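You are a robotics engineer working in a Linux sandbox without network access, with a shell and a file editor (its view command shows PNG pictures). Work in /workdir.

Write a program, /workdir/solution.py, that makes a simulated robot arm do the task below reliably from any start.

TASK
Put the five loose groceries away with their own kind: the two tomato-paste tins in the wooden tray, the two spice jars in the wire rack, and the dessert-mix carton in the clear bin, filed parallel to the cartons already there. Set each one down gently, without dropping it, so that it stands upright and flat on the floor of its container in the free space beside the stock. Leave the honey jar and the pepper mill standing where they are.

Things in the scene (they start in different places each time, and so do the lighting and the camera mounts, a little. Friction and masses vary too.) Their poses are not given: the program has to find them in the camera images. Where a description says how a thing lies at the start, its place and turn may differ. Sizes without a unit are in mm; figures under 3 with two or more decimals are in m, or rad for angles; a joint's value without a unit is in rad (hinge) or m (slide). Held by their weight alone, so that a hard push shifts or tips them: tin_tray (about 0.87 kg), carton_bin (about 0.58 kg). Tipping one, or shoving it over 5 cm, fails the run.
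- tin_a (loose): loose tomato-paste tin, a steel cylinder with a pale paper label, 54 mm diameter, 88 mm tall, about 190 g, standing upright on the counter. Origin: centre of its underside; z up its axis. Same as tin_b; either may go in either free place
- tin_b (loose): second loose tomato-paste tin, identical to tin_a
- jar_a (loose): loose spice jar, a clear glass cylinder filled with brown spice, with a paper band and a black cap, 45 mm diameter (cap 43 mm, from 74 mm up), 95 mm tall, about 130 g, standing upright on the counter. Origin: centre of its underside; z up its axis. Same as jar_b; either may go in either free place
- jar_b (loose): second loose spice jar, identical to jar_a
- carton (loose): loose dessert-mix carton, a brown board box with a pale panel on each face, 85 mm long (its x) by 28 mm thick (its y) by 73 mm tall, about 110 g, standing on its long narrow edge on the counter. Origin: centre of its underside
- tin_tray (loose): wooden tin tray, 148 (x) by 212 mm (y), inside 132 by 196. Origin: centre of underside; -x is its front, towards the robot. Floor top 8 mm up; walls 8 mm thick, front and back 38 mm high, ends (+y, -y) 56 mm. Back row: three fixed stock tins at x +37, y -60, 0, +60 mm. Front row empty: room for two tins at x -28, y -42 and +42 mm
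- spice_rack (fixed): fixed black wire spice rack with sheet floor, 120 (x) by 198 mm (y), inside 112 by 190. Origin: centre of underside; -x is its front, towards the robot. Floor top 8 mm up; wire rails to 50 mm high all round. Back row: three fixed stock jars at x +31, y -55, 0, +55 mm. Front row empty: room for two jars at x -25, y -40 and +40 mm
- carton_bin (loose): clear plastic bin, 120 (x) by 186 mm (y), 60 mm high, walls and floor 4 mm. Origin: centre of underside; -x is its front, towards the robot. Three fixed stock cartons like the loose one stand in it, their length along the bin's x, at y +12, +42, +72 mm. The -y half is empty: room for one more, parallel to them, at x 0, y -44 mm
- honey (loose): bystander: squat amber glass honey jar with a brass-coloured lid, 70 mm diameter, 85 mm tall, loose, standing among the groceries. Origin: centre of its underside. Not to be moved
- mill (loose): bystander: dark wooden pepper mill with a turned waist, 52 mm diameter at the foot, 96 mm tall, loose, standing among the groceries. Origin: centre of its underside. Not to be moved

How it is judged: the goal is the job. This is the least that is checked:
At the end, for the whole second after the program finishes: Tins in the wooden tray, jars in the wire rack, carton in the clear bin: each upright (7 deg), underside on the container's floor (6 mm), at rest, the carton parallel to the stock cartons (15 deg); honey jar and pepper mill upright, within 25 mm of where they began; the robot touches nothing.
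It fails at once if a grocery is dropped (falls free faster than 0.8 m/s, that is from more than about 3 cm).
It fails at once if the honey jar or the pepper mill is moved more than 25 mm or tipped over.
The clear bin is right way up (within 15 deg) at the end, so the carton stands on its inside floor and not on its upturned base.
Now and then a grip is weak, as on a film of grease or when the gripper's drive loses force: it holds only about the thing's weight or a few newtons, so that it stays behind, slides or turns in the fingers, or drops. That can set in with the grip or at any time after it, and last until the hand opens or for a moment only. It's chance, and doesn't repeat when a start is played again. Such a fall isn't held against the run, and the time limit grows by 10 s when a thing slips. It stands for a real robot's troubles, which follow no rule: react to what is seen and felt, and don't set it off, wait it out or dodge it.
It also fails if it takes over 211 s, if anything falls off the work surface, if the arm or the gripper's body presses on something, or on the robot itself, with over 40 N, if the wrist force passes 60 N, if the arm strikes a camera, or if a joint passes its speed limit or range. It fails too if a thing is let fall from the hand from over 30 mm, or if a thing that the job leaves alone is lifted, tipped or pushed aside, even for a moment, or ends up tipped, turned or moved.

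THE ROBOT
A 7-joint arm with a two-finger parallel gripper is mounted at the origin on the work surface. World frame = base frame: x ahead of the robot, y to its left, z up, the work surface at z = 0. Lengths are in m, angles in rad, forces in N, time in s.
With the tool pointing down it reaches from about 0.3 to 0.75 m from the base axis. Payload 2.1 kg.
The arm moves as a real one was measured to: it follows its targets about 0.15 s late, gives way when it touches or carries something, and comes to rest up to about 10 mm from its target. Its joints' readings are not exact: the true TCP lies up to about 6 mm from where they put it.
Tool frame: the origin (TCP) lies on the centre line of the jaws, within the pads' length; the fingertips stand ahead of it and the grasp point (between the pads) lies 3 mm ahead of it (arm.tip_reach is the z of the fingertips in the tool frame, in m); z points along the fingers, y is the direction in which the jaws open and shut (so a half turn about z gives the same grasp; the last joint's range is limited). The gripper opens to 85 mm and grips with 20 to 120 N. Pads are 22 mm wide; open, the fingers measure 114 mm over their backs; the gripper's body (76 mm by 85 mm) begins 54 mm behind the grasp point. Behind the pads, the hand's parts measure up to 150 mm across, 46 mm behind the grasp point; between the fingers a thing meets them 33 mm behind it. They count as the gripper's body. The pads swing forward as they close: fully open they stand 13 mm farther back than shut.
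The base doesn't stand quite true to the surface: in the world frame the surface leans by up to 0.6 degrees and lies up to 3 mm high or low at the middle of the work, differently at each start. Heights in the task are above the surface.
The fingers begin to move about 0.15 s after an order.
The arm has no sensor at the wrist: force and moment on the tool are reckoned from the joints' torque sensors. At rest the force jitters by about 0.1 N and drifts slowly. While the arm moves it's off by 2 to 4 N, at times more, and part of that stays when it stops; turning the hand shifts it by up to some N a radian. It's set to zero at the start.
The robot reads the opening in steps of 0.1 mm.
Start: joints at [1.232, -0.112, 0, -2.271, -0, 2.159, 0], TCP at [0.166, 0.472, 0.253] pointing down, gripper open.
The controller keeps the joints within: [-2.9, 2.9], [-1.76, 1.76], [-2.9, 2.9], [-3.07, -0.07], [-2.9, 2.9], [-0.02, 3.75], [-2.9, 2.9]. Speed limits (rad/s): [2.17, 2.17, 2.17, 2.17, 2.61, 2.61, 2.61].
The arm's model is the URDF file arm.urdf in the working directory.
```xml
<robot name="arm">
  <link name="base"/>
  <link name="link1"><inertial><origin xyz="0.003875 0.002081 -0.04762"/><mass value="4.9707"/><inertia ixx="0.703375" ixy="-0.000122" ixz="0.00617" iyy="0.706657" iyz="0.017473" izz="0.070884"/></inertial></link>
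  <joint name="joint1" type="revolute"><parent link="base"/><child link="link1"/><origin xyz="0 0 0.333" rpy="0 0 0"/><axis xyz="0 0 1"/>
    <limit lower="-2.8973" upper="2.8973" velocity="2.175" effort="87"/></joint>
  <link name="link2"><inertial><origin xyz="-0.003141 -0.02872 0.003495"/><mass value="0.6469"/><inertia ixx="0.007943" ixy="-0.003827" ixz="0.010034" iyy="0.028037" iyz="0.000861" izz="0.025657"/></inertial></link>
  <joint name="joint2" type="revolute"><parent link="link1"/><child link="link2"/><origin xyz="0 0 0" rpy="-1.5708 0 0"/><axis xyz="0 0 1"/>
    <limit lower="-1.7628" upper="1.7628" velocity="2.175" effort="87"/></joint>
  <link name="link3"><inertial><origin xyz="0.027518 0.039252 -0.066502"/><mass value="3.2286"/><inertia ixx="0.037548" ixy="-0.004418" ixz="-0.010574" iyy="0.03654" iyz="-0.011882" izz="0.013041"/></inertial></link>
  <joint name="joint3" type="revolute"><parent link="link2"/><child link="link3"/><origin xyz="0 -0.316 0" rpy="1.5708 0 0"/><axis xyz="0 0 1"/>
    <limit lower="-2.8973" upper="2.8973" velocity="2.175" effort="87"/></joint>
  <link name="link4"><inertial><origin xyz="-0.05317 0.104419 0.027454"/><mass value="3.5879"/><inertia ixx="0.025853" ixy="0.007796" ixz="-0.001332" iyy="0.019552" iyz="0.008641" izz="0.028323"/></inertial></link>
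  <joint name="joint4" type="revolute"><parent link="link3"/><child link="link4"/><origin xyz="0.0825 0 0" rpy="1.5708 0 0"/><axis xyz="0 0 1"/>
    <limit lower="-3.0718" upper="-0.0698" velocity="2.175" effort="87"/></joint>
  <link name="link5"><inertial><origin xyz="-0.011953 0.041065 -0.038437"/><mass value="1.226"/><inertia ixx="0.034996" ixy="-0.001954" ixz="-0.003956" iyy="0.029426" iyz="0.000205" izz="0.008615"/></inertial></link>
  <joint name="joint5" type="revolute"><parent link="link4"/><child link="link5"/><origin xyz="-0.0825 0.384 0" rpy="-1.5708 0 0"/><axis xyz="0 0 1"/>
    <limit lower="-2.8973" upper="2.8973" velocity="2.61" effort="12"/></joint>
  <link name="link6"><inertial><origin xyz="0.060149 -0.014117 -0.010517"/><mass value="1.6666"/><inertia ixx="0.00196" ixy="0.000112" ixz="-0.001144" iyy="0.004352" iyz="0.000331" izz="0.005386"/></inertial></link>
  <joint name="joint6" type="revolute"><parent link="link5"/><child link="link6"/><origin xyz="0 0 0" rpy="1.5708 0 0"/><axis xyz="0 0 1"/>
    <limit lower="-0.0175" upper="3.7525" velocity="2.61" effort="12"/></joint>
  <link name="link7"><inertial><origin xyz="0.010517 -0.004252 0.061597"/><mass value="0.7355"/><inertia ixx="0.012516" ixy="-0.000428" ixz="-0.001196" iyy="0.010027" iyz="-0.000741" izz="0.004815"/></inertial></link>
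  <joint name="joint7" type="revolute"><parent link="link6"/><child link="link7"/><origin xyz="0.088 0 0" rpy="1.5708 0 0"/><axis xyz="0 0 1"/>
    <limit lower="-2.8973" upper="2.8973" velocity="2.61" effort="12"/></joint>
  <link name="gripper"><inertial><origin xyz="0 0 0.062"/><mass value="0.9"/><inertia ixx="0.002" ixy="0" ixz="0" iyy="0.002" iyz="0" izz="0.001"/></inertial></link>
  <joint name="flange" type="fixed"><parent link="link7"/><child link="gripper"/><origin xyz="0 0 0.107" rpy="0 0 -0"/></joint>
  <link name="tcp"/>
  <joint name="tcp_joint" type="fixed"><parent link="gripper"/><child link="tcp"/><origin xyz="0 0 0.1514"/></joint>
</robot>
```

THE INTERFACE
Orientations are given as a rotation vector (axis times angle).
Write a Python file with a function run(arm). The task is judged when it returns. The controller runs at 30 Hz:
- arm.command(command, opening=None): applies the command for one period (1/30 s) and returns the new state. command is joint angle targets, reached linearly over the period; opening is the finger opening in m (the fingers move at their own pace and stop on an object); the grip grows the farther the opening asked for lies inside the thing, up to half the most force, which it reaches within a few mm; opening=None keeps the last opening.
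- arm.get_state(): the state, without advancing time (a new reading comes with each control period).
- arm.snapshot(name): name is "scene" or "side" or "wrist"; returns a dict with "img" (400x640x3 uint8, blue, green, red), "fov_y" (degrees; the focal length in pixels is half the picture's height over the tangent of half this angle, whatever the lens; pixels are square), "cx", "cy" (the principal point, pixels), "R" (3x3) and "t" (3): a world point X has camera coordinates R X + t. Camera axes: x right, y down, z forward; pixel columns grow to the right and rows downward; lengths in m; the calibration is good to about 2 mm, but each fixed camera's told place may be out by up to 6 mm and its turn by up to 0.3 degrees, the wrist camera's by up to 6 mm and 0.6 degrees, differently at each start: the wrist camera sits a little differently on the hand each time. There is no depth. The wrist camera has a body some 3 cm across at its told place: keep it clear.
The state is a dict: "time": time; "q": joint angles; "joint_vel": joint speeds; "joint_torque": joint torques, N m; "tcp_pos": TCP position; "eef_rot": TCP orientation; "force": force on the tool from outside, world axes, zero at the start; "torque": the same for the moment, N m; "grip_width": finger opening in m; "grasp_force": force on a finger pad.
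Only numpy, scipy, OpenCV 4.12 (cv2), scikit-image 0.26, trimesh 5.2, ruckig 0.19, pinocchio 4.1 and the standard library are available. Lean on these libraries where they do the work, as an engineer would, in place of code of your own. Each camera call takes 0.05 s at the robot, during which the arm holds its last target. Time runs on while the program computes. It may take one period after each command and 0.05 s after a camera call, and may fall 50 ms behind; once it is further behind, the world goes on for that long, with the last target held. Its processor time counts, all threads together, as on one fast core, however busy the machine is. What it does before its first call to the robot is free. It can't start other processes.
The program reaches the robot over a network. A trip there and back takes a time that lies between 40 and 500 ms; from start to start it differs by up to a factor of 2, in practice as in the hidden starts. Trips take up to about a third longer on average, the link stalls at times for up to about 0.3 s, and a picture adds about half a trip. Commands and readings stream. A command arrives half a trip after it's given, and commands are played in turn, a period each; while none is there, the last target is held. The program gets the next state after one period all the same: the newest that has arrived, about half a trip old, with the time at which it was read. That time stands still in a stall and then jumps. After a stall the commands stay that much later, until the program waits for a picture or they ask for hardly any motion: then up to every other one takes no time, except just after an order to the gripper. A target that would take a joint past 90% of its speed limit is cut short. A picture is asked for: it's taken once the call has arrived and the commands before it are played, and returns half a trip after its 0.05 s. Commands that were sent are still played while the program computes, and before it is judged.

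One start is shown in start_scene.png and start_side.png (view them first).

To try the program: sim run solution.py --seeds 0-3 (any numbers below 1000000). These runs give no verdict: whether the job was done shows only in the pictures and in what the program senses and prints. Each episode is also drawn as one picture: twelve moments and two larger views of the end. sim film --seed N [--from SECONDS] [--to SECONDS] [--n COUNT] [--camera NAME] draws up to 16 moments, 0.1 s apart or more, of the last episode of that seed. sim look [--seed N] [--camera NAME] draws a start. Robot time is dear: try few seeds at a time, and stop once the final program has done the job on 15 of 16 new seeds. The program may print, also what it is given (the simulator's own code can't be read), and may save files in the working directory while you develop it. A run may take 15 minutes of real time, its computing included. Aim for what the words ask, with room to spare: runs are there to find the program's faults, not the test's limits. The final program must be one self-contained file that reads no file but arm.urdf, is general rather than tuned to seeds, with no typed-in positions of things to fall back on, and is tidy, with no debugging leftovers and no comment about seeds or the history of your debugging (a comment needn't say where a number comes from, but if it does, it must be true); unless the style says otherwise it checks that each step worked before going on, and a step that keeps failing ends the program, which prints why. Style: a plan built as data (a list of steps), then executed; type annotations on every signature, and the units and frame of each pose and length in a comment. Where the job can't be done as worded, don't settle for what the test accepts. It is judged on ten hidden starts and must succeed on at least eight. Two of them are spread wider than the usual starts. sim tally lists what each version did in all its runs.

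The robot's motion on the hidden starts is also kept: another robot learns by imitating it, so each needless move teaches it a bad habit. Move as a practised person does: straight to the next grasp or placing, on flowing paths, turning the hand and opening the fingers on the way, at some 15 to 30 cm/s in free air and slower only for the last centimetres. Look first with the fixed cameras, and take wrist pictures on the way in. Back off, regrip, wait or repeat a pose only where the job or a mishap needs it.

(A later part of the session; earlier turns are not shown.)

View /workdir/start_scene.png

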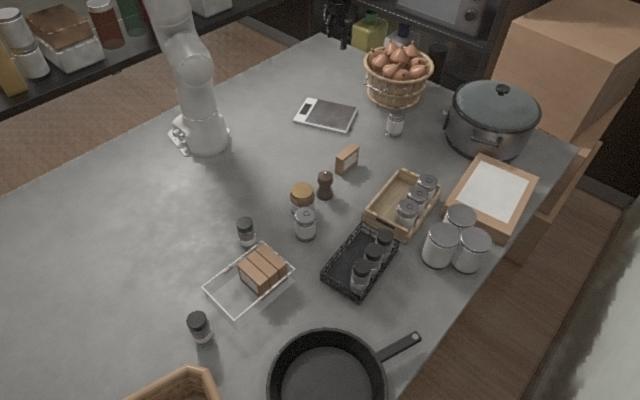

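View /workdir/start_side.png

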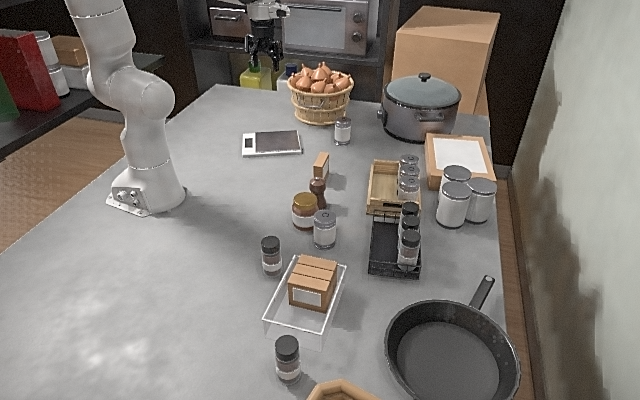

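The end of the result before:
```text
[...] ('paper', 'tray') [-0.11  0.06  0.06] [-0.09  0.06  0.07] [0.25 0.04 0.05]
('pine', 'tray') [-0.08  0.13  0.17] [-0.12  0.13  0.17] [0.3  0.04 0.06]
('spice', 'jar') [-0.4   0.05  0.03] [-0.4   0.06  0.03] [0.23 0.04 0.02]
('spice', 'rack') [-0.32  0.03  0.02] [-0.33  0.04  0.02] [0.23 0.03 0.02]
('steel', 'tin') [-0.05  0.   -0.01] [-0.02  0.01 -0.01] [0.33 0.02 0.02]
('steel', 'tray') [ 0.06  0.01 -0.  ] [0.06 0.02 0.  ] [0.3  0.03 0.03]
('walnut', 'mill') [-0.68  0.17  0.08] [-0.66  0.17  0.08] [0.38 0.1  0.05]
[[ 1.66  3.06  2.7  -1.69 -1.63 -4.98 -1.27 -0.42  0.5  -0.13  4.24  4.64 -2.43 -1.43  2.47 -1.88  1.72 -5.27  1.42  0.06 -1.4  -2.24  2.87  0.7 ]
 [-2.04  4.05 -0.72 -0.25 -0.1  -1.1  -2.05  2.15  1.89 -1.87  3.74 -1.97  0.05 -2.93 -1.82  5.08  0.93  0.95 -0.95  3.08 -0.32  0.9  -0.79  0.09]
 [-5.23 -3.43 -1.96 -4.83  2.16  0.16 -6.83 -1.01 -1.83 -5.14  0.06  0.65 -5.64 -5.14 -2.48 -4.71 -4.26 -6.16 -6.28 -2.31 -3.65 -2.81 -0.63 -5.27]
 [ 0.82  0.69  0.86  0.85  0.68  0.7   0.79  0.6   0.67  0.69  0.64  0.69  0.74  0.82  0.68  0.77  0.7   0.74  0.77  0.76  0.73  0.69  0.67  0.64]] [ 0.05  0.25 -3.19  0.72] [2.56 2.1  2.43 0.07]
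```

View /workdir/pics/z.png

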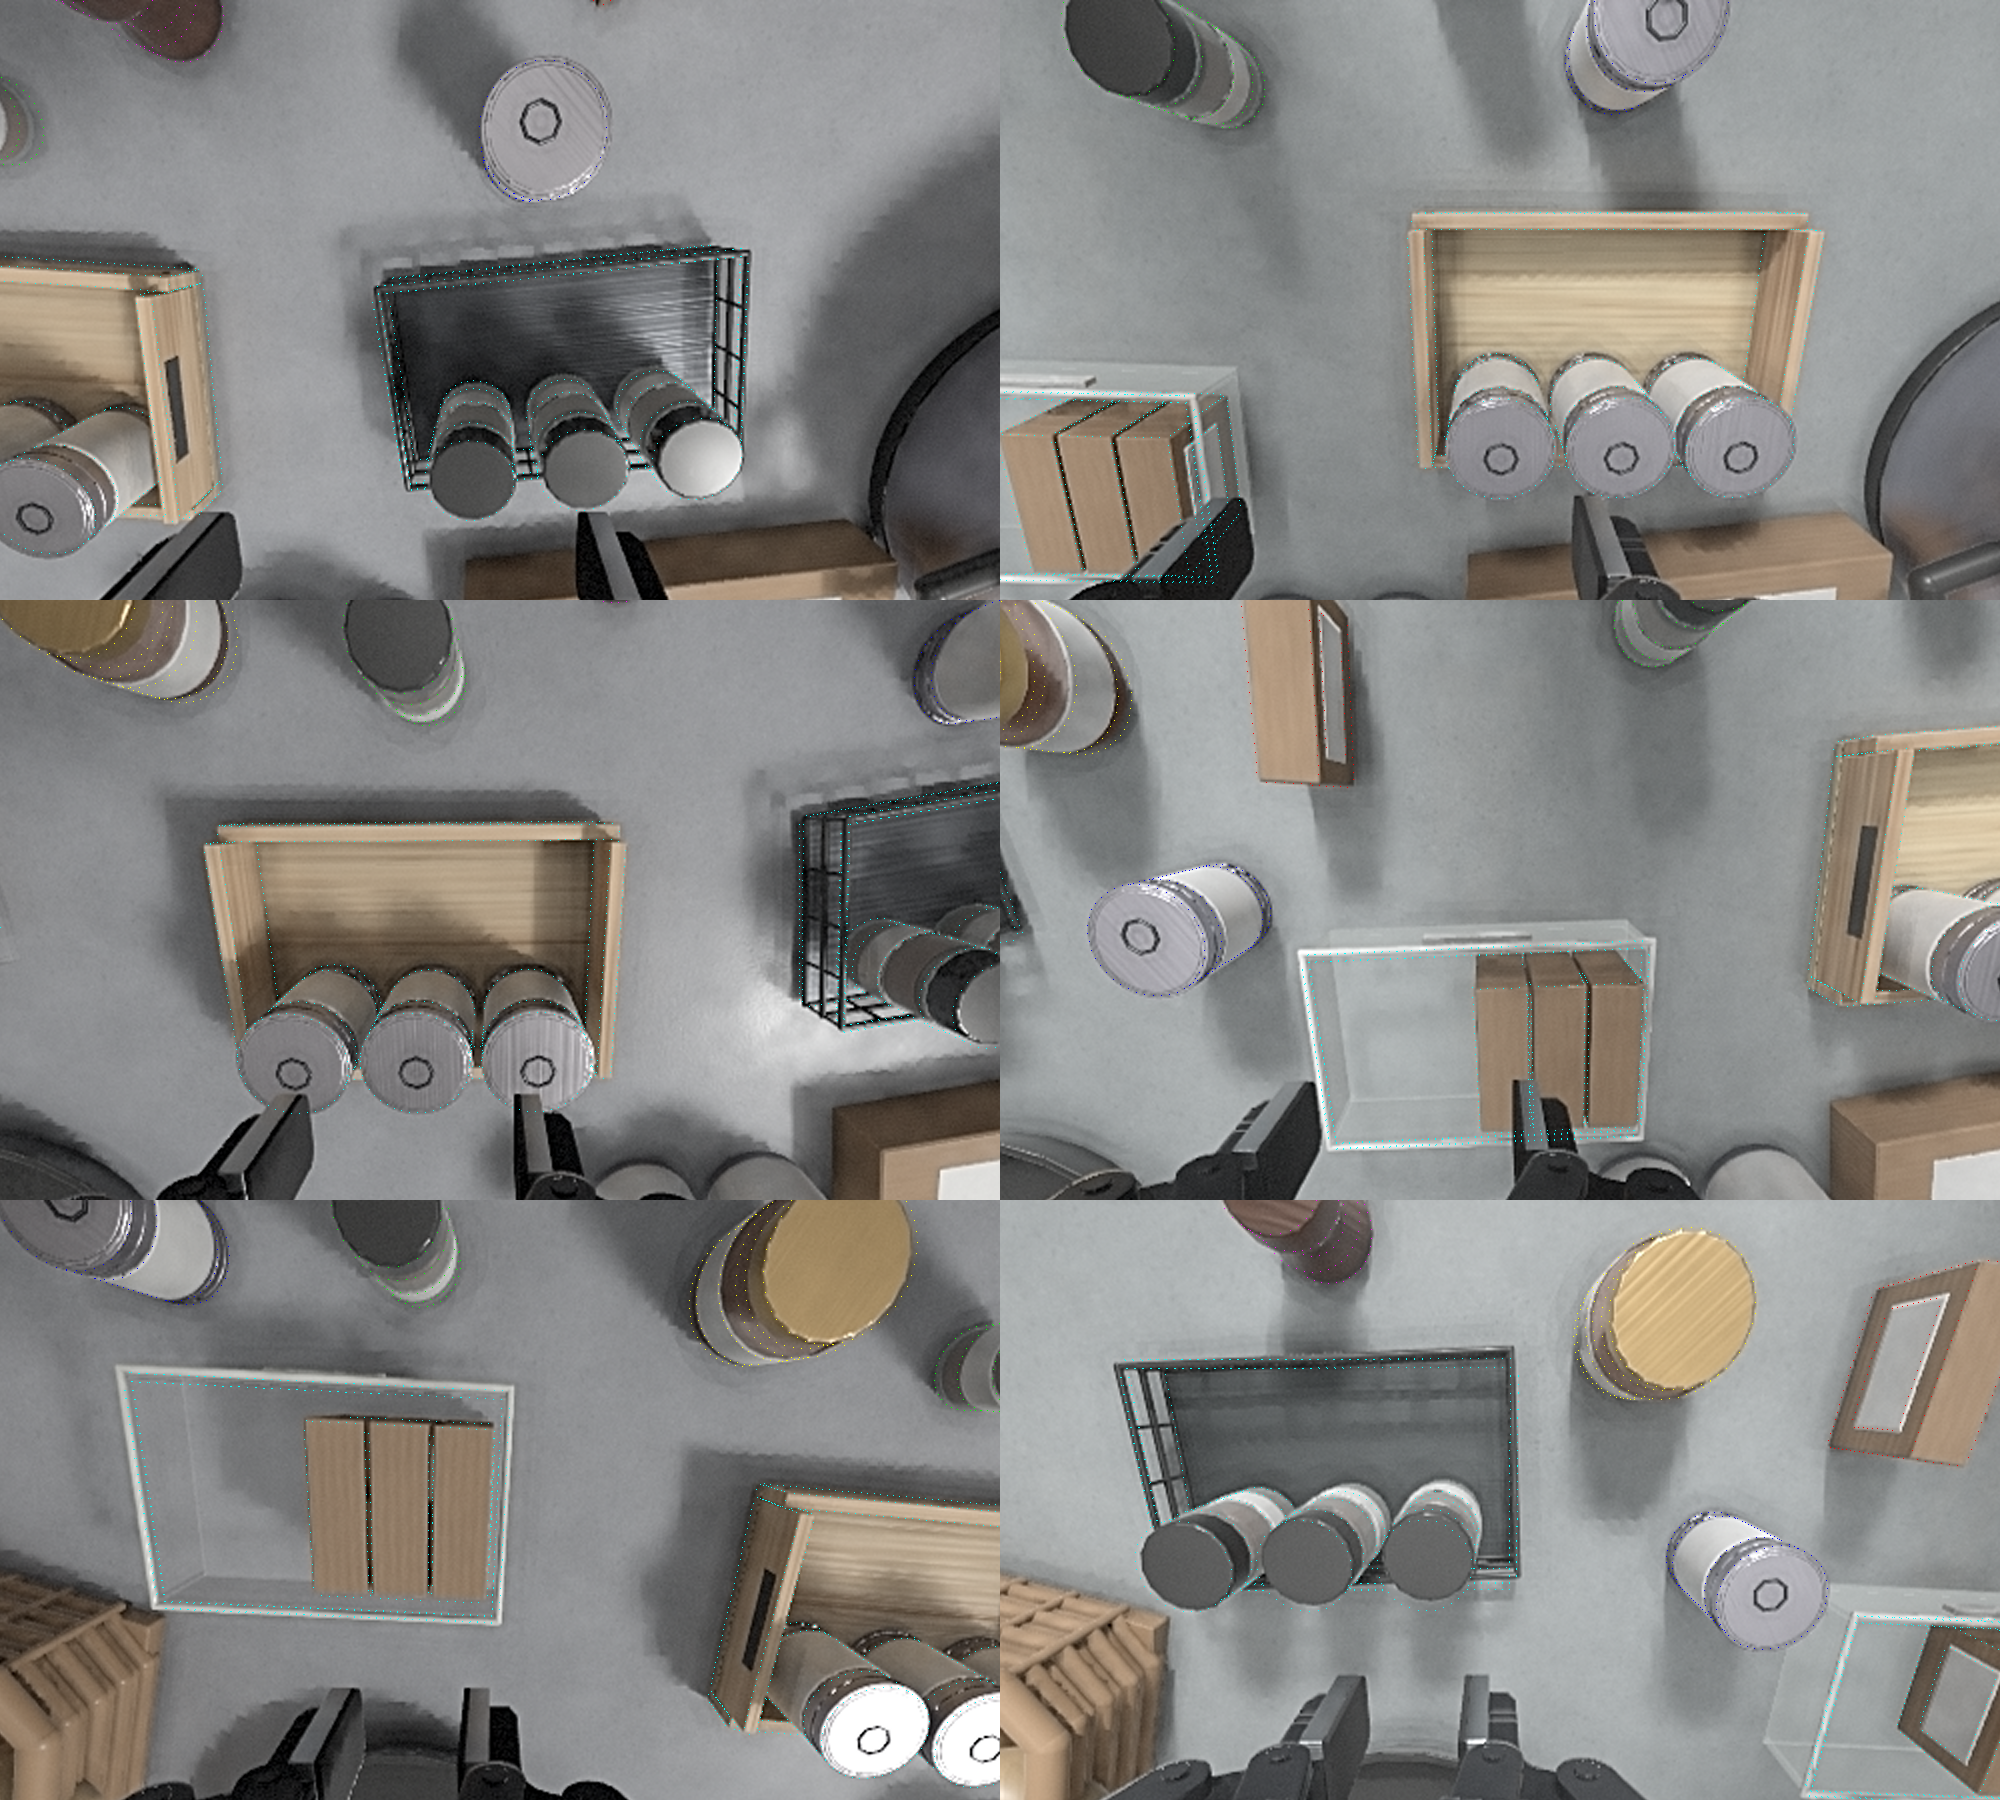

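```bash
cd /workdir; python3 - <<'E'
import re
s=open('dev/p1.py').read()
a=s.index('    "steel": ((');b=s.index('}',a)
s=s[:a]+'''    "steel": ((0.03, 0.005, -0.01), (0.35, 0.02, 0.025)),
    "paper": ((0.00, 0.025, 0.025), (0.25, 0.025, 0.025)),
    "spice": ((-0.38, 0.055, 0.03), (0.24, 0.04, 0.025)),
    "black": ((-0.55, 0.01, 0.00), (0.42, 0.02, 0.025)),
    "board": ((-0.18, 0.15, 0.16), (0.30, 0.045, 0.055)),
    "pine": ((-0.10, 0.13, 0.17), (0.30, 0.04, 0.06)),
    "amber": ((-0.40, 0.12, 0.09), (0.32, 0.06, 0.06)),
    "brass": ((-0.05, 0.16, 0.30), (0.30, 0.05, 0.11)),
    "walnut": ((-0.68, 0.17, 0.08), (0.36, 0.09, 0.045)),
'''+s[b:]
s=s.replace('LENS = {"scene": 0.0, "side": 0.0, "wrist": 0.0}  # radial distortion k1\n\n\n','').replace('cv2.undistort(shot["img"], lens, np.array([LENS[name], 0, 0, 0]))','shot["img"]')
s=s.replace('(0.027, 0.013, "steel"), (0.027, 0.070,','(0.027, 0.015, "steel"), (0.027, 0.069,').replace('(0.0225, 0.017, "spice"), (0.0225, 0.041,','(0.0225, 0.020, "spice"), (0.0225, 0.043,').replace('(0.035, 0.012, "amber"), (0.035, 0.045,','(0.035, 0.014, "amber"), (0.035, 0.050,')
s=s.replace('Part((-0.030, y - 0.0143, z + 0.018), (0.030, y + 0.0143, z + 0.058)','Part((-0.031, y - 0.0143, z + 0.020), (0.031, y + 0.0143, z + 0.061)')
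open('dev/p1.py','w').write(s)
E
cat > dev/cal3.py <<'E'
import sys;sys.path.insert(0,'dev')
from cal import *
o=Scene.__init__
for js in ([.002]*7,[.005]*4+[.01,.01,.03],[.02]*6+[.04]):
  def init(self,*a):
    o(self,*a);self.covariance[18:25,18:25]=np.diag(np.square(js))
  Scene.__init__=init
  for s in (3,4,5,6):
    DBG.clear();S,th,V,W=runv(s);print(s,'chi %.2f'%np.mean([min(x[2],25) for x in DBG if x[0].name=='wrist']),'wrist',S.mean[12:18]*1e3,'j',S.mean[18:28]*1e3)
    print('    tcp err',*[(S.hand(q)-K.pose(q))[:3,3]*1e3 for v,q,w in W[::2]],pin.log3(S.hand(W[3][1])[:3,:3]@K.pose(W[3][1])[:3,:3].T)*1e3)
    import copy;r=[]
    for v_,q_,w in W[2:6]:
        S2=copy.copy(S);S2.mean=S.mean.copy();S2.covariance=S.covariance.copy();S2.measure_pads(v_,q_,w)
        f=DBG[-1][1];r.append(K.pose(q_)[:3,:3].T@f.twist[:3]*1e3)
    print('    pads',*r)
E
OMP_NUM_THREADS=1 python3 dev/cal3.py
```

```text
3 chi 3.73 wrist [-0.46  1.2   2.14  5.54  2.39 18.65] j [ 2.67  1.89  2.42 -2.24  6.72 -2.22  2.72 -0.8   2.6   2.02]
    tcp err [-3.64  2.22 -2.27] [-2.53  2.76 -1.97] [-0.97  3.64 -1.98] [ 1.03  4.16 -2.18] [ 6.33  6.37 -1.17]
    pads [-2.2  -0.11 -1.51] [1.   0.95 0.51] [-0.99  0.88 -3.04] [2.04 1.05 1.11]
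4 chi 4.30 wrist [-0.63  2.81 -0.9   6.83  1.91 23.76] j [ 2.6   0.82  1.05 -2.09  7.42 -1.56  3.52  0.64 -6.57 -2.85]
    tcp err [-2.97  1.86 -1.55] [-2.03  2.32 -1.36] [-0.74  3.01 -1.37] [ 0.88  3.37 -1.48] [ 6.65  4.48 -3.74]
    pads [-0.02  0.98  2.75] [0.24 0.86 3.79] [-1.07  1.65  1.88] [2.43 1.98 3.58]
5 chi 3.58 wrist [-2.9   5.61 -0.55  3.    2.26 16.06] j [ 2.09  0.84  1.12 -2.53  6.28 -1.87  2.27 -0.67 -1.75  9.49]
    tcp err [-2.93  1.37 -1.79] [-2.23  1.91 -1.58] [-1.1   2.73 -1.59] [ 0.41  3.22 -1.7 ] [ 5.66  5.25 -2.34]
    pads [0.1  1.8  0.87] [1.39 2.28 2.33] [ 0.14  1.91 -2.16] [1.89 2.32 3.19]
6 chi 3.99 wrist [-1.55 -1.06  4.37  3.7  -0.73 21.49] j [ 2.7   1.28  3.78 -2.77  6.77 -0.81  3.25  1.89 -5.36  2.22]
    tcp err [-3.94  2.97 -2.05] [-2.47  3.4  -1.8 ] [-0.62  4.19 -1.81] [ 1.69  4.65 -1.96] [ 6.69  4.88 -0.37]
    pads [-1.64  0.74 -1.6 ] [0.01 1.05 1.33] [-1.81  1.   -4.99] [1.86 1.12 2.44]
3 chi 2.02 wrist [0.15 0.48 1.32 2.7  0.68 0.43] j [ 1.12  3.79  1.95 -2.53 16.98 -2.52 10.11 -0.82  3.35  1.11]
    tcp err [-4.27  2.5  -3.47] [-3.1   3.18 -2.97] [-1.28  4.25 -3.  ] [ 0.95  4.8  -3.37] [ 15.15   8.91 -15.9 ]
    pads [-0.06 -1.08 -3.83] [ 0.8  -0.31 -2.73] [-0.06  0.15 -0.81] [ 2.   -0.03  0.42]
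4 chi 2.91 wrist [-1.29  1.55  0.07  4.17  3.77  1.95] j [ 1.93 -2.59 -0.41 -4.05 15.61 -4.18 17.17  0.93 -6.12 -2.24]
    tcp err [-4.02  1.34 -0.79] [-3.16  2.29 -0.8 ] [-1.76  3.48 -0.8 ] [ 0.09  4.09 -0.63] [ 13.64   5.7  -23.69]
    pads [-0.79  0.58  3.88] [1.56 1.22 5.67] [-0.71  0.87  2.69] [1.78 1.04 4.78]
5 chi 2.53 wrist [-1.84  4.86 -0.67  2.18 -0.59  0.12] j [-0.2  -0.7  -0.63 -3.51 17.07 -1.69  5.79 -0.48 -0.35  9.31]
    tcp err [-2.82  0.89 -1.36] [-2.34  1.57 -1.25] [-1.36  2.45 -1.25] [-0.1   2.85 -1.24] [ 14.6    4.53 -15.44]
    pads [-0.96  0.69 -1.92] [1.26 1.01 0.31] [-0.16  0.21 -0.07] [1.71 1.1  3.29]
6 chi 2.40 wrist [-1.76 -1.61  3.18  1.98  0.9   1.12] j [ 1.81  1.76  1.95 -7.43 17.35  7.08 12.85  1.4  -3.48  1.53]
    tcp err [-3.96  3.24 -3.71] [-2.65  3.61 -3.33] [-0.69  4.44 -3.35] [ 1.7   4.73 -3.59] [ 15.54   2.2  -18.19]
    pads [-0.83 -0.48 -0.44] [0.09 0.2  0.48] [ 0.35 -0.02 -2.57] [2.29 0.7  2.8 ]
3 chi 2.04 wrist [ 0.84  1.19  0.26  4.05 -1.32 -0.58] j [-1.16  6.12  3.37 -4.1  19.24  2.19  8.35 -1.17  2.42  1.08]
    tcp err [-3.89  2.64 -5.04] [-2.88  3.1  -4.33] [-1.13  4.08 -4.36] [ 1.05  4.57 -4.96] [ 17.35   8.1  -16.25]
    pads [ 0.77 -0.89 -4.12] [ 0.93 -0.68 -1.54] [ 0.91 -1.   -2.88] [ 2.32 -0.48 -0.67]
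4 chi 2.47 wrist [ 0.58  0.03  0.1   1.45 -0.35 -0.03] j [ 5.48 -7.86 -6.57 -9.24 20.21 -0.98 13.95  1.41 -2.26 -1.25]
    tcp err [-4.23  0.31  0.05] [-3.87  1.7  -0.29] [-2.66  3.24 -0.26] [-0.98  3.9   0.32] [ 16.21   2.41 -25.33]
    pads [-1.86 -0.85  4.24] [ 0.46 -0.14  5.92] [-1.59 -0.71  2.51] [1.66 0.27 6.21]
5 chi 2.22 wrist [-1.13  4.8  -1.33  0.56 -2.76 -0.81] j [-3.85  2.46  3.56 -2.16 17.07 -2.25  6.46 -0.59 -1.67  9.97]
    tcp err [-2.91  1.21 -2.54] [-2.34  1.75 -2.19] [-1.27  2.62 -2.21] [ 0.14  3.12 -2.46] [ 15.54   6.91 -15.68]
    pads [-1.2   0.14 -0.32] [1.46 0.82 1.98] [-1.11 -0.02 -1.91] [ 0.21 -0.22 -1.09]
6 chi 2.57 wrist [-1.39 -1.54  1.79  1.08 -0.    0.54] j [  1.63  -0.79   0.49 -15.71  20.71  16.04   9.21   1.23  -3.61   1.59]
    tcp err [-4.35  2.46 -5.26] [-3.68  3.07 -4.89] [-1.85  4.41 -4.89] [ 0.68  4.97 -5.01] [ 17.95  -1.05 -18.01]
    pads [-1.27 -0.88 -1.69] [ 0.32 -0.03  1.6 ] [-1.48 -0.04 -2.7 ] [1.52 0.21 0.78]
```

```bash
cd /workdir; python3 - <<'E'
s=open('dev/p2.py').read()
a=s.index('        spread = np.repeat([0.003');b=s.index('        self.mean, self.cov')
s=s[:a]+'''        spread = np.r_[[0.003] * 15, [0.005] * 3, [0.005] * 4, 0.015, 0.01, 0.02,
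                       0.002, 0.005, 0.005, [1.0] * 3 * len(things)]
'''+s[b:]
open('dev/p2.py','w').write(s)
E
cat > dev/cal4.py <<'E'
import sys;sys.path.insert(0,'dev')
from cal import *
import det
D=[pickle.load(open(f'data/s{s}.pkl','rb')) for s in range(24)];V=[View('wrist',d['wrist']) for d in D];q=D[0]['state']['q']
res=[]
for th in(.0055,.0065,.0075):
 for tip,L in((.009,.0375),(.007,.0355),(.006,.033),(.006,.0375)):
  det.pad_parts=lambda o:[Part((-.011,y,tip-L),(.011,y+th,tip),'black') for y in(o/2,-o/2-th)]
  r=[]
  for v in V:
    Scene(K,[]).measure_pads(v,q,.0854);f=DBG[-1][1];r.append(np.r_[K.pose(q)[:3,:3].T@f.twist[:3]*1e3,f.support])
  print(th,tip,L,np.mean(r,0),np.std(r,0),np.array(r)[3:7,:3].ravel())
for s in(3,4,5,6):
  S,th,_,W=runv(s);sh=Shape(pad_parts(.085));p=K.pose(q)[:3,3];m=S._distortion(V[s],q,p);m[:,18:25]=0;print(K.pose(q)[:3,:3].T@(m@S.mean)[:3]*1e3)
# spacing
L=[]
for s in range(24):
  if s in(0,10,12,14,22):continue
  P=np.array([p[:2,3] for k,p in DET[s][3:]]);d=np.linalg.norm(P[:,None]-P,axis=2)+np.eye(7);L.append(d.min())
print(np.sort(L)*1e3)
E
OMP_NUM_THREADS=1 python3 dev/cal4.py; cp data/det.pkl data/det0.pkl; OMP_NUM_THREADS=1 python3 dev/det.py
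```

```bash
cd /workdir; cat > dev/p3.py <<'E'


# ---------------------------------------------------------------- moving the arm

PERIOD = 1 / 30     # s
CRUISE = 0.28       # m/s in free air
CREEP = 0.035       # m/s into contact
TURN_RATE = 1.3     # rad/s of the hand


def stance_pose(stance: Array) -> Array:
    """World pose of the TCP for a stance: x, y, z (m), yaw and pitch about the jaws' axis (rad, 0 is down)."""
    return planar(*stance[:4]) @ turned([0, stance[4], 0]) @ turned([np.pi, 0, 0])


def raised(stance: Array, height: float) -> Array:
    """The stance moved up by height in m."""
    return stance + [0, 0, height, 0, 0]


def flowing(stances: Sequence[Array], speeds: Sequence[float]) -> Array:
    """One stance per period along a polyline, each leg at its speed (m/s), with rounded corners and ends."""
    legs = np.diff(stances, axis=0)
    durations = np.maximum(np.linalg.norm(legs[:, :3], axis=1) / speeds, np.abs(legs[:, 3:]) @ [1, 2] / TURN_RATE)
    times = np.r_[0, np.cumsum(durations + 1e-6)]
    window = np.hanning(14)[1:-1]
    ticks = np.arange(2 - len(window), np.ceil(times[-1] / PERIOD) + len(window)) * PERIOD
    return np.transpose([np.convolve(np.interp(ticks, times, column), window / window.sum(), "valid")
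                         for column in np.transpose(stances)])


def arch(start: Array, end: Array, clear: float) -> list[Array]:
    """Stances that rise from start to world z = clear (m) and swing over to end."""
    first = raised(start, max(clear - start[2], 0))
    rise = min(0.025, 0.15 * np.linalg.norm((end - start)[:2]))  # m
    if first[2] > end[2] + 2 * rise:
        rise = 0.0
    return [start] + [raised(first + (end - first) * (1 - np.cos(a)) / 2, rise * np.sin(a))
                      for a in np.linspace(0, np.pi, 17)]


class Driver:
    """Streams stances, in the frame of the joint readings, making up for friction and sag."""
    JOINT_STIFFNESS = np.diag([40.0, 30, 50, 25, 35, 25, 10])      # N m/rad
    FLANGE_STIFFNESS = np.diag([400.0, 400, 400, 15, 15, 15])      # N/m and N m/rad
    FRICTION = np.array([0.75, 1.0, 0, 0.5, 0, 0.97, 0.38])        # N m
    SAG = 0.85                                                     # N, the hand's unbalanced weight

    def __init__(self, arm: Any, kinematics: Kinematics) -> None:
        self.arm, self.kinematics = arm, kinematics
        self.state = arm.get_state()
        self.q = np.array(self.state["q"])
        pose = kinematics.pose(self.q)
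        self.stance = np.r_[pose[:3, 3], np.arctan2(pose[1, 0], pose[0, 0]), 0.0]
        self.opening = 0.085          # m, as last ordered
        self.load = 0.0               # N carried
        self.sliding = np.zeros(7)    # the way each joint last moved, -1 to 1
        self.push = np.zeros(7)       # rad added to the targets

    def step(self, stance: Array) -> None:
        """Command a stance for one period."""
        q = self.kinematics.solve(stance_pose(stance), self.q)
        self.sliding = np.clip(self.sliding + (q - self.q) / 0.001, -1, 1)
        jacobian = self.kinematics.jacobian(q, "gripper")
        stiffness = self.JOINT_STIFFNESS + jacobian.T @ self.FLANGE_STIFFNESS @ jacobian
        torque = self.FRICTION * self.sliding + jacobian[2] * (self.SAG + self.load)
        self.push += 0.25 * (np.linalg.solve(stiffness, torque) - self.push)
        self.q, self.stance = q, stance
        self.state = self.arm.command(q + self.push, self.opening)

    def follow(self, path: Array, stop: Callable[[], bool] = lambda: False) -> bool:
        """Run along a path, braking as soon as stop() holds; says whether the end was reached."""
        for index, stance in enumerate(path):
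            self.step(stance)
            if stop():
                pace = stance - path[max(index - 1, 0)]
                for share in np.linspace(1, 0, 2 + int(np.linalg.norm(pace[:3]) / 0.0015))[1:-1]:
                    self.step(self.stance + share * pace)
                return False
        return True

    def wait(self, done: Callable[[], bool], limit: float) -> bool:
        """Hold still until done() holds, for at most limit s; says whether it did."""
        return done() or not self.follow(np.tile(self.stance, (round(limit / PERIOD), 1)), done)


# ---------------------------------------------------------------- the plan

class Grocery(NamedTuple):
    container: str
    slots: tuple[tuple[float, float, float], ...]  # m, container frame: where the underside's centre goes
    weight: float                                  # N
    depth: float                                   # m of the grasp point below the top


GROCERIES = {
    "tin": Grocery("tray", ((-0.028, -0.042, 0.008), (-0.028, 0.042, 0.008)), 1.9, 0.020),
    "jar": Grocery("rack", ((-0.024, -0.040, 0.008), (-0.024, 0.040, 0.008)), 1.3, 0.021),
    "carton": Grocery("bin", ((0.0, -0.045, 0.004),), 1.1, 0.014),
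}
GRASP_POINT = 0.003   # m ahead of the TCP, tool z
OVERHEAD = 0.125      # m above the counter: clear of all groceries and stock


class Step(NamedTuple):
    action: str                        # name of a method of Job
    thing: Thing
    slot: tuple[float, float, float]   # m, container frame


class Job:
    def __init__(self, arm: Any) -> None:
        self.arm, self.kinematics = arm, Kinematics()
        self.things = [Thing(kind) for kind in (*CONTAINERS, "honey", "carton", "jar", "jar", "mill", "tin", "tin")]
        self.scene = Scene(self.kinematics, self.things)
        self.driver = Driver(arm, self.kinematics)
        self.held = None
        self.grip = np.eye(4)

    def survey(self):
        views = [View(name, self.arm.snapshot(name)) for name in ("scene", "side")]
        wrist, q = View("wrist", self.arm.snapshot("wrist")), np.array(self.arm.get_state()["q"])
        self.mount = np.linalg.inv(wrist.pose) @ self.kinematics.pose(q)
        self.scene.measure_pads(wrist, q, 0.085)
        taken = []
        for thing in self.things:
            k = thing.kind
            yaws = np.arange(-.6, .61, .12) if k in CONTAINERS else np.arange(12) * np.pi / 12 if k == 'carton' else [0]
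            sighting = search(views, thing, yaws, taken)
            self.scene.put(thing, sighting.place, (0.01, 0.01, 0.15))
            taken.append((thing.shape, self.scene.pose(thing)))
            for view in views:
                view.explain(*taken[-1])
        for view in views:
            del view.edges
            self.scene.observe(view, q, self.things)

    def container(self, thing):
        return next(t for t in self.things if t.kind == GROCERIES[thing.kind].container)

    def plan(self):
        loose = [t for t in self.things if t.kind in GROCERIES and not t.stowed]
        best = None
        for order in itertools.permutations(loose):
            for slots in itertools.product(*(GROCERIES[t.kind].slots for t in order)):
                if len(set(slots)) < len(slots): continue
                pts = [self.driver.stance[:2]]
                for t, s in zip(order, slots):
                    pts += [self.scene.place(t)[:2], apply(self.scene.pose(self.container(t)), np.array(s))[:2]]
                c = np.linalg.norm(np.diff(pts, axis=0), axis=1).sum()
                if best is None or c < best[0]: best = c, order, slots
        return [Step(a, t, s) for t, s in zip(*best[1:]) for a in ("approach", "grasp", "carry", "lower", "release")]

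    def reading(self, stance):
        q = self.kinematics.solve(stance_pose(stance), self.driver.q)
        error = self.kinematics.jacobian(q) @ self.scene.mean[Scene.JOINTS]
        return stance - np.r_[error[:3], error[5], error[3:5] @ [-np.sin(stance[3]), np.cos(stance[3])]]

    def look(self):
        view = View("wrist", self.arm.snapshot("wrist"))
        state = self.arm.get_state()
        q = self.kinematics.solve(view.pose @ self.mount, np.array(state["q"]))
        screens = [(hand_shape(round(1000 * state["grip_width"])), self.scene.hand(q))]
        if self.held:
            screens.append((self.held.shape, self.scene.hand(q) @ self.grip))
        return view, q, self.scene.observe(view, q, [t for t in self.things if t is not self.held], screens)

    def grasp_stance(self, thing, yaw):
        x, y, _ = self.scene.place(thing)
        return np.array([x, y, self.scene.pose(thing)[2, 3] + thing.shape.size[2] - GROCERIES[thing.kind].depth + GRASP_POINT, yaw, 0])

    def approach(self, step):
        thing, d = step.thing, self.driver
        goal = self.scene.place(self.container(thing))[2]
        opening = thing.shape.size[1] + 0.026
        if thing.kind == 'carton':
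            yaws = [(self.scene.place(thing)[2] - goal + np.pi / 2) % np.pi - np.pi / 2 + goal]
        else:
            yaws = goal + np.radians(np.arange(-90, 91, 10))
        def cost(yaw):
            pts = apply(stance_pose(self.grasp_stance(thing, yaw)), hand_shape(round(opening * 1000)).points[::3])
            c = min(t.shape.distance(unapply(self.scene.pose(t), pts)).min() for t in self.things if t is not thing)
            return abs(yaw - goal) + 300 * max(0, .012 - c)
        yaw = min(yaws, key=cost)
        yaw0 = self.scene.place(thing)[2]
        hover = self.grasp_stance(thing, yaw); hover[2] = OVERHEAD + 0.022
        hover = self.reading(hover)
        pts = arch(d.stance, hover, OVERHEAD + 0.015)
        def open_up():
            if d.stance[2] > OVERHEAD + 0.01: d.opening = opening
            return False
        d.follow(flowing(pts, [CRUISE] * (len(pts) - 1)), open_up)
        before = self.scene.place(thing)
        seen = self.look()[2]
        print('  seen', thing in seen, [t.kind for t in seen], (self.scene.place(thing) - before) * 1e3)
        self.yaw = yaw + self.scene.place(thing)[2] - yaw0

    def grasp(self, step):
        thing, d = step.thing, self.driver
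        target = self.reading(self.grasp_stance(thing, self.yaw))
        d.follow(flowing([d.stance, raised(target, .045), raised(target, .01), target], [.18, .18, .08]))
        width = thing.shape.size[1]
        d.opening = width - .012
        ok = d.wait(lambda: d.state['grasp_force'] > 20, 2.0)
        hand = self.scene.hand(np.array(d.state['q']))
        self.grip = turned([np.pi, 0, 0])
        top = unapply(hand, apply(self.scene.pose(thing), UP * (thing.shape.size[2] - .02)))
        print('  grasp', ok, d.state['grip_width'], 'err', (d.state['tcp_pos'] - target[:3]) * 1e3, 'top', top * 1e3)
        lean = np.arcsin(-hand[2, 0])
        self.grip = planar(top[0], 0, top[2]) @ np.linalg.inv(stance_pose(np.array([0, 0, 0, 0, lean]))) @ planar(z=.02 - thing.shape.size[2])
        self.held, d.load = thing, GROCERIES[thing.kind].weight

    def slot_stance(self, step):
        pose = self.scene.pose(self.container(step.thing)) @ planar(*step.slot) @ np.linalg.inv(self.grip)
        return np.r_[pose[:3, 3], np.arctan2(pose[0, 1], -pose[1, 1]), np.arcsin(-pose[2, 0])]

    def carry(self, step):
        thing, d = step.thing, self.driver
        hover = self.reading(raised(self.slot_stance(step), OVERHEAD - step.slot[2]))
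        pts = arch(d.stance, hover, hover[2] - .01)
        if not d.follow(flowing(pts, [CRUISE] * (len(pts) - 1)), lambda: d.state['grip_width'] < thing.shape.size[1] - .006):
            raise GiveUp('lost')
        before = self.slot_stance(step)
        view, q, seen = self.look()
        hand = self.scene.hand(q)
        shape, pose = self.scene.apparent(view, q, thing.shape, hand @ self.grip)
        fit = fit_outline(view, shape, pose, [self.scene.apparent(view, q, hand_shape(round(1000 * thing.shape.size[1]) + 2), hand)], lattice(.012, .001, hand[:3, [0, 2]].T), np.array([.005, .002, .005, .02, .1, .02]))
        print('  seen', self.container(thing) in seen, (self.slot_stance(step) - before) * 1e3, 'inhand', fit and (np.kron(np.eye(2), hand[:3, :3].T) @ fit.twist * 1e3, fit.support))

    def lower(self, step):
        d = self.driver
        target = self.reading(self.slot_stance(step))
        d.follow(flowing([d.stance, raised(target, .10), raised(target, .01), raised(target, -.004)], [.15, .2, CREEP]))
        d.wait(lambda: False, .5)
        print('  lower err', (d.state['tcp_pos'] - target[:3]) * 1e3, d.state['force'])

    def release(self, step):
        thing, d = step.thing, self.driver
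        d.opening, d.load = thing.shape.size[1] + .012, 0
        d.wait(lambda: d.state['grip_width'] > thing.shape.size[1] + .004, 2)
        pose = self.scene.pose(self.container(thing)) @ planar(*step.slot)
        thing.floor, thing.stowed, self.held = step.slot[2], True, None
        self.scene.put(thing, [*pose[:2, 3], self.scene.place(self.container(thing))[2]], (.003, .003, .05))


def run(arm):
    np.set_printoptions(precision=1, suppress=True, linewidth=170)
    job = Job(arm)
    job.survey()
    for step in job.plan():
        if step.action == 'approach': print(step.thing.kind, job.driver.state['time'])
        getattr(job, step.action)(step)
    d = job.driver
    d.follow(flowing([d.stance, raised(d.stance, .1)], [CRUISE]))
E
python3 - <<'E'
s=open('dev/p1.py').read()
s=s.replace('''        self.log = np''','''        self.pose = np.block([[self.axes, self.eye[:, None]], [np.eye(4)[3]]])
        self.log = np''')
open('dev/p1.py','w').write(s)
E
cat > dev/wrap.py <<'E'

_run=run
def run(arm):
    import pickle,traceback
    log=[];pics=[]
    class A:
        tip_reach=arm.tip_reach
        def get_state(s): return arm.get_state()
        def command(s,q,o=None):
            st=arm.command(q,o);log.append((np.array(q),o,st,_D[0].q.copy(),_D[1]));return st
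        def snapshot(s,n):
            p=arm.snapshot(n);pics.append((n,len(log),p,arm.get_state()));return p
    _D=[None,''];oi=Driver.__init__
    def init(s,*a): oi(s,*a);_D[0]=s
    Driver.__init__=init
    for n in("approach","grasp","carry","lower","release"):
        def w(s,*a,f=getattr(Job,n),n=n): _D[1]=n;return f(s,*a)
        setattr(Job,n,w)
    try:_run(A())
    except Exception: print(traceback.format_exc())
    finally:
        key=int(pics[0][2]['img'].sum());print('key',key);pickle.dump(dict(log=log,pics=pics),open(f'data/r_{key}.pkl','wb'))
E
cat > dev/go.sh <<'E'
#!/bin/bash
cd /workdir; cat ${SRC:-solution.py} dev/wrap.py > dev/try.py
sim run dev/try.py --seeds $1 > /tmp/o; grep -v 'drawn, pic\|  key\|printed:' /tmp/o | sed 's/(forces smoothed.*limit)//'
python3 - <<'P'
import re,os
for s,k in re.findall(r'seed (\d+):.*?key (\d+)',open('/tmp/o').read(),re.S): os.rename(f'data/r_{k}.pkl',f'data/r{s}.pkl')
P
E
chmod +x dev/go.sh
```

```text
0.0055 0.009 0.0375 [-0.63 -0.13 -3.17  0.8 ] [2.41 2.12 2.35 0.06] [-2.3  -1.11 -6.4  -2.79 -1.15  0.89 -6.08 -2.09 -1.98 -0.42 -2.15 -5.39]
0.0055 0.007 0.0355 [-0.6  -0.1  -2.36  0.78] [2.41 2.08 2.55 0.05] [-1.4  -0.15 -3.64 -2.81 -1.07  3.38 -6.2  -2.15 -2.06 -0.73 -1.98 -4.98]
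0.0055 0.006 0.033 [-0.64 -0.16 -2.22  0.8 ] [2.37 2.2  3.06 0.05] [-2.33 -1.02 -3.84 -2.8  -1.01  2.11 -6.06 -2.08 -1.53 -1.04 -1.93 -2.78]
0.0055 0.006 0.0375 [-0.69 -0.14 -0.22  0.8 ] [2.35 2.19 2.41 0.05] [-1.34 -0.21  0.07 -2.79 -1.14  3.91 -6.1  -2.1   1.01 -1.16 -1.9  -3.51]
0.0065 0.009 0.0375 [ 0.24  0.13 -2.85  0.8 ] [2.53 2.1  2.68 0.05] [-1.14 -0.22 -4.42 -1.5  -0.16  3.86 -5.28 -1.07 -3.84 -0.23 -2.16 -5.3 ]
0.0065 0.007 0.0355 [ 0.18  0.11 -2.33  0.8 ] [2.44 2.08 2.82 0.06] [-1.3  -0.23 -4.08 -1.33 -0.24  5.09 -5.1  -1.3   1.01 -0.24 -2.14 -5.32]
0.0065 0.006 0.033 [ 0.24  0.13 -2.55  0.78] [2.55 2.1  3.06 0.04] [-1.4  -0.19 -3.81 -1.27 -0.23  3.62 -5.43 -1.05 -1.29 -0.25 -2.17 -6.81]
0.0065 0.006 0.0375 [0.27 0.12 0.29 0.81] [2.46 2.1  2.55 0.05] [-1.13 -0.23 -1.38 -1.49 -0.17  7.01 -5.16 -1.31  3.97 -0.22 -2.16 -2.42]
0.0075 0.009 0.0375 [ 0.42  0.26 -2.55  0.7 ] [2.68 2.08 2.63 0.06] [-0.03 -0.07 -4.37  0.04  0.06  2.42 -5.2  -1.2   1.1  -0.27 -2.17 -5.38]
0.0075 0.007 0.0355 [ 0.41  0.25 -1.66  0.71] [2.68 2.03 2.64 0.06] [-0.07  0.06 -4.28 -0.15 -0.16  5.02 -5.2  -1.22  1.03  0.79 -2.21 -3.82]
0.0075 0.006 0.033 [ 0.65  0.43 -1.93  0.7 ] [2.46 2.04 3.15 0.08] [ 0.14  0.07 -2.41  0.05 -0.06  5.63 -5.08 -1.05 -1.66  0.46 -1.29 -5.34]
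0.0075 0.006 0.0375 [ 0.25  0.08 -0.64  0.72] [2.37 2.29 3.16 0.07] [-0.04 -0.07 -1.36 -0.    0.05  5.44 -3.42 -1.11  5.37 -1.15 -1.89 -3.54]
[-0.8   0.89 -1.65]
[ 0.04 -0.26  0.65]
[-4.24 -1.86  1.93]
[ 0.95 -1.51 -3.59]
[ 71.59  80.62  80.62  81.39  88.46  90.14  90.14  91.24  93.41  94.87  95.52  95.52  99.25 100.5  104.04 110.45 114.13 117.05 127.48]
0 1.6 [1.38 1.06 1.43 1.63 0.64 1.46 1.11 0.88 1.38 0.38] [0.62 0.35 0.63 0.62]
1 1.5 [1.32 0.95 1.34 1.73 1.7  2.22 1.62 1.19 1.48 1.47] [0.53 0.49 0.19 0.61]
2 1.5 [1.45 1.21 1.65 1.88 1.32 1.89 1.67 1.52 1.06 0.98] [0.4  0.61 0.2  0.58]
3 1.5 [1.18 1.65 1.63 1.75 1.27 1.48 1.8  1.65 1.3  1.29] [0.62 0.46 0.15 0.56]
4 1.5 [1.34 1.   1.57 1.83 1.47 1.69 1.64 1.59 1.36 1.28] [0.91 0.69 0.16 0.31]
5 1.5 [1.36 1.01 1.38 1.9  0.84 1.45 1.88 1.21 1.38 0.8 ] [0.45 0.73 0.71 0.56]
6 1.5 [1.18 1.67 1.24 1.33 1.61 1.54 2.   1.75 1.66 0.77] [0.73 0.5  0.26 0.33]
7 1.5 [1.06 1.41 1.59 1.87 1.17 1.75 1.78 1.47 1.   0.84] [0.34 0.5  0.22 0.27]
8 1.5 [1.35 1.66 1.48 1.77 1.17 1.37 1.63 1.45 1.13 0.93] [0.53 0.4  0.12 0.42]
9 1.5 [1.2  1.02 1.4  1.68 1.19 1.63 1.82 1.33 1.57 0.94] [0.49 0.33 0.29 0.55]
10 1.5 [1.23 0.88 1.6  1.71 0.7  1.78 1.66 1.46 1.48 1.47] [0.72 0.34 0.25 0.55]
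11 1.5 [1.41 1.48 1.51 1.88 1.56 1.69 1.97 1.33 1.29 1.28] [0.65 0.76 0.1  0.45]
12 1.4 [1.39 1.75 1.42 1.59 0.78 1.85 1.91 0.62 1.14 1.13] [0.59 0.36 0.89 0.42]
13 1.4 [1.3  1.33 1.21 1.95 1.55 1.52 1.9  1.5  1.35 1.34] [0.65 0.73 0.29 0.65]
14 1.4 [1.16 1.2  1.34 1.47 0.97 1.68 1.8  1.75 1.19 1.03] [0.26 0.43 0.16 0.33]
15 1.4 [1.25 1.92 1.39 1.62 1.06 1.71 1.91 1.76 1.16 1.14] [0.36 0.57 0.24 0.41]
16 1.3 [1.11 1.28 1.44 1.84 1.15 1.78 2.02 1.69 1.25 0.97] [0.43 0.45 0.21 0.23]
17 1.4 [1.25 1.1  1.35 1.71 1.64 1.91 1.73 1.59 1.84 1.4 ] [0.44 0.51 0.3  0.52]
18 1.3 [1.29 1.49 1.49 1.45 1.38 1.64 1.73 1.67 1.52 1.39] [0.7  0.39 0.37 0.42]
19 1.4 [1.36 1.68 1.41 1.66 1.45 1.71 1.92 1.88 1.02 1.  ] [0.66 0.6  0.12 0.24]
20 1.4 [1.12 1.36 1.44 1.76 1.28 1.84 1.85 1.72 1.25 0.99] [0.4  0.4  0.15 0.44]
21 1.4 [1.32 1.62 1.54 1.68 1.21 1.76 1.98 1.6  1.35 1.1 ] [0.42 0.45 0.34 0.57]
22 1.4 [1.45 1.17 1.4  1.73 1.   1.82 1.56 1.36 1.33 0.91] [0.25 0.31 0.32 0.39]
23 1.4 [1.4  1.49 1.46 1.86 1.16 1.69 2.15 2.   1.45 1.4 ] [0.7  0.72 0.2  0.41]
```

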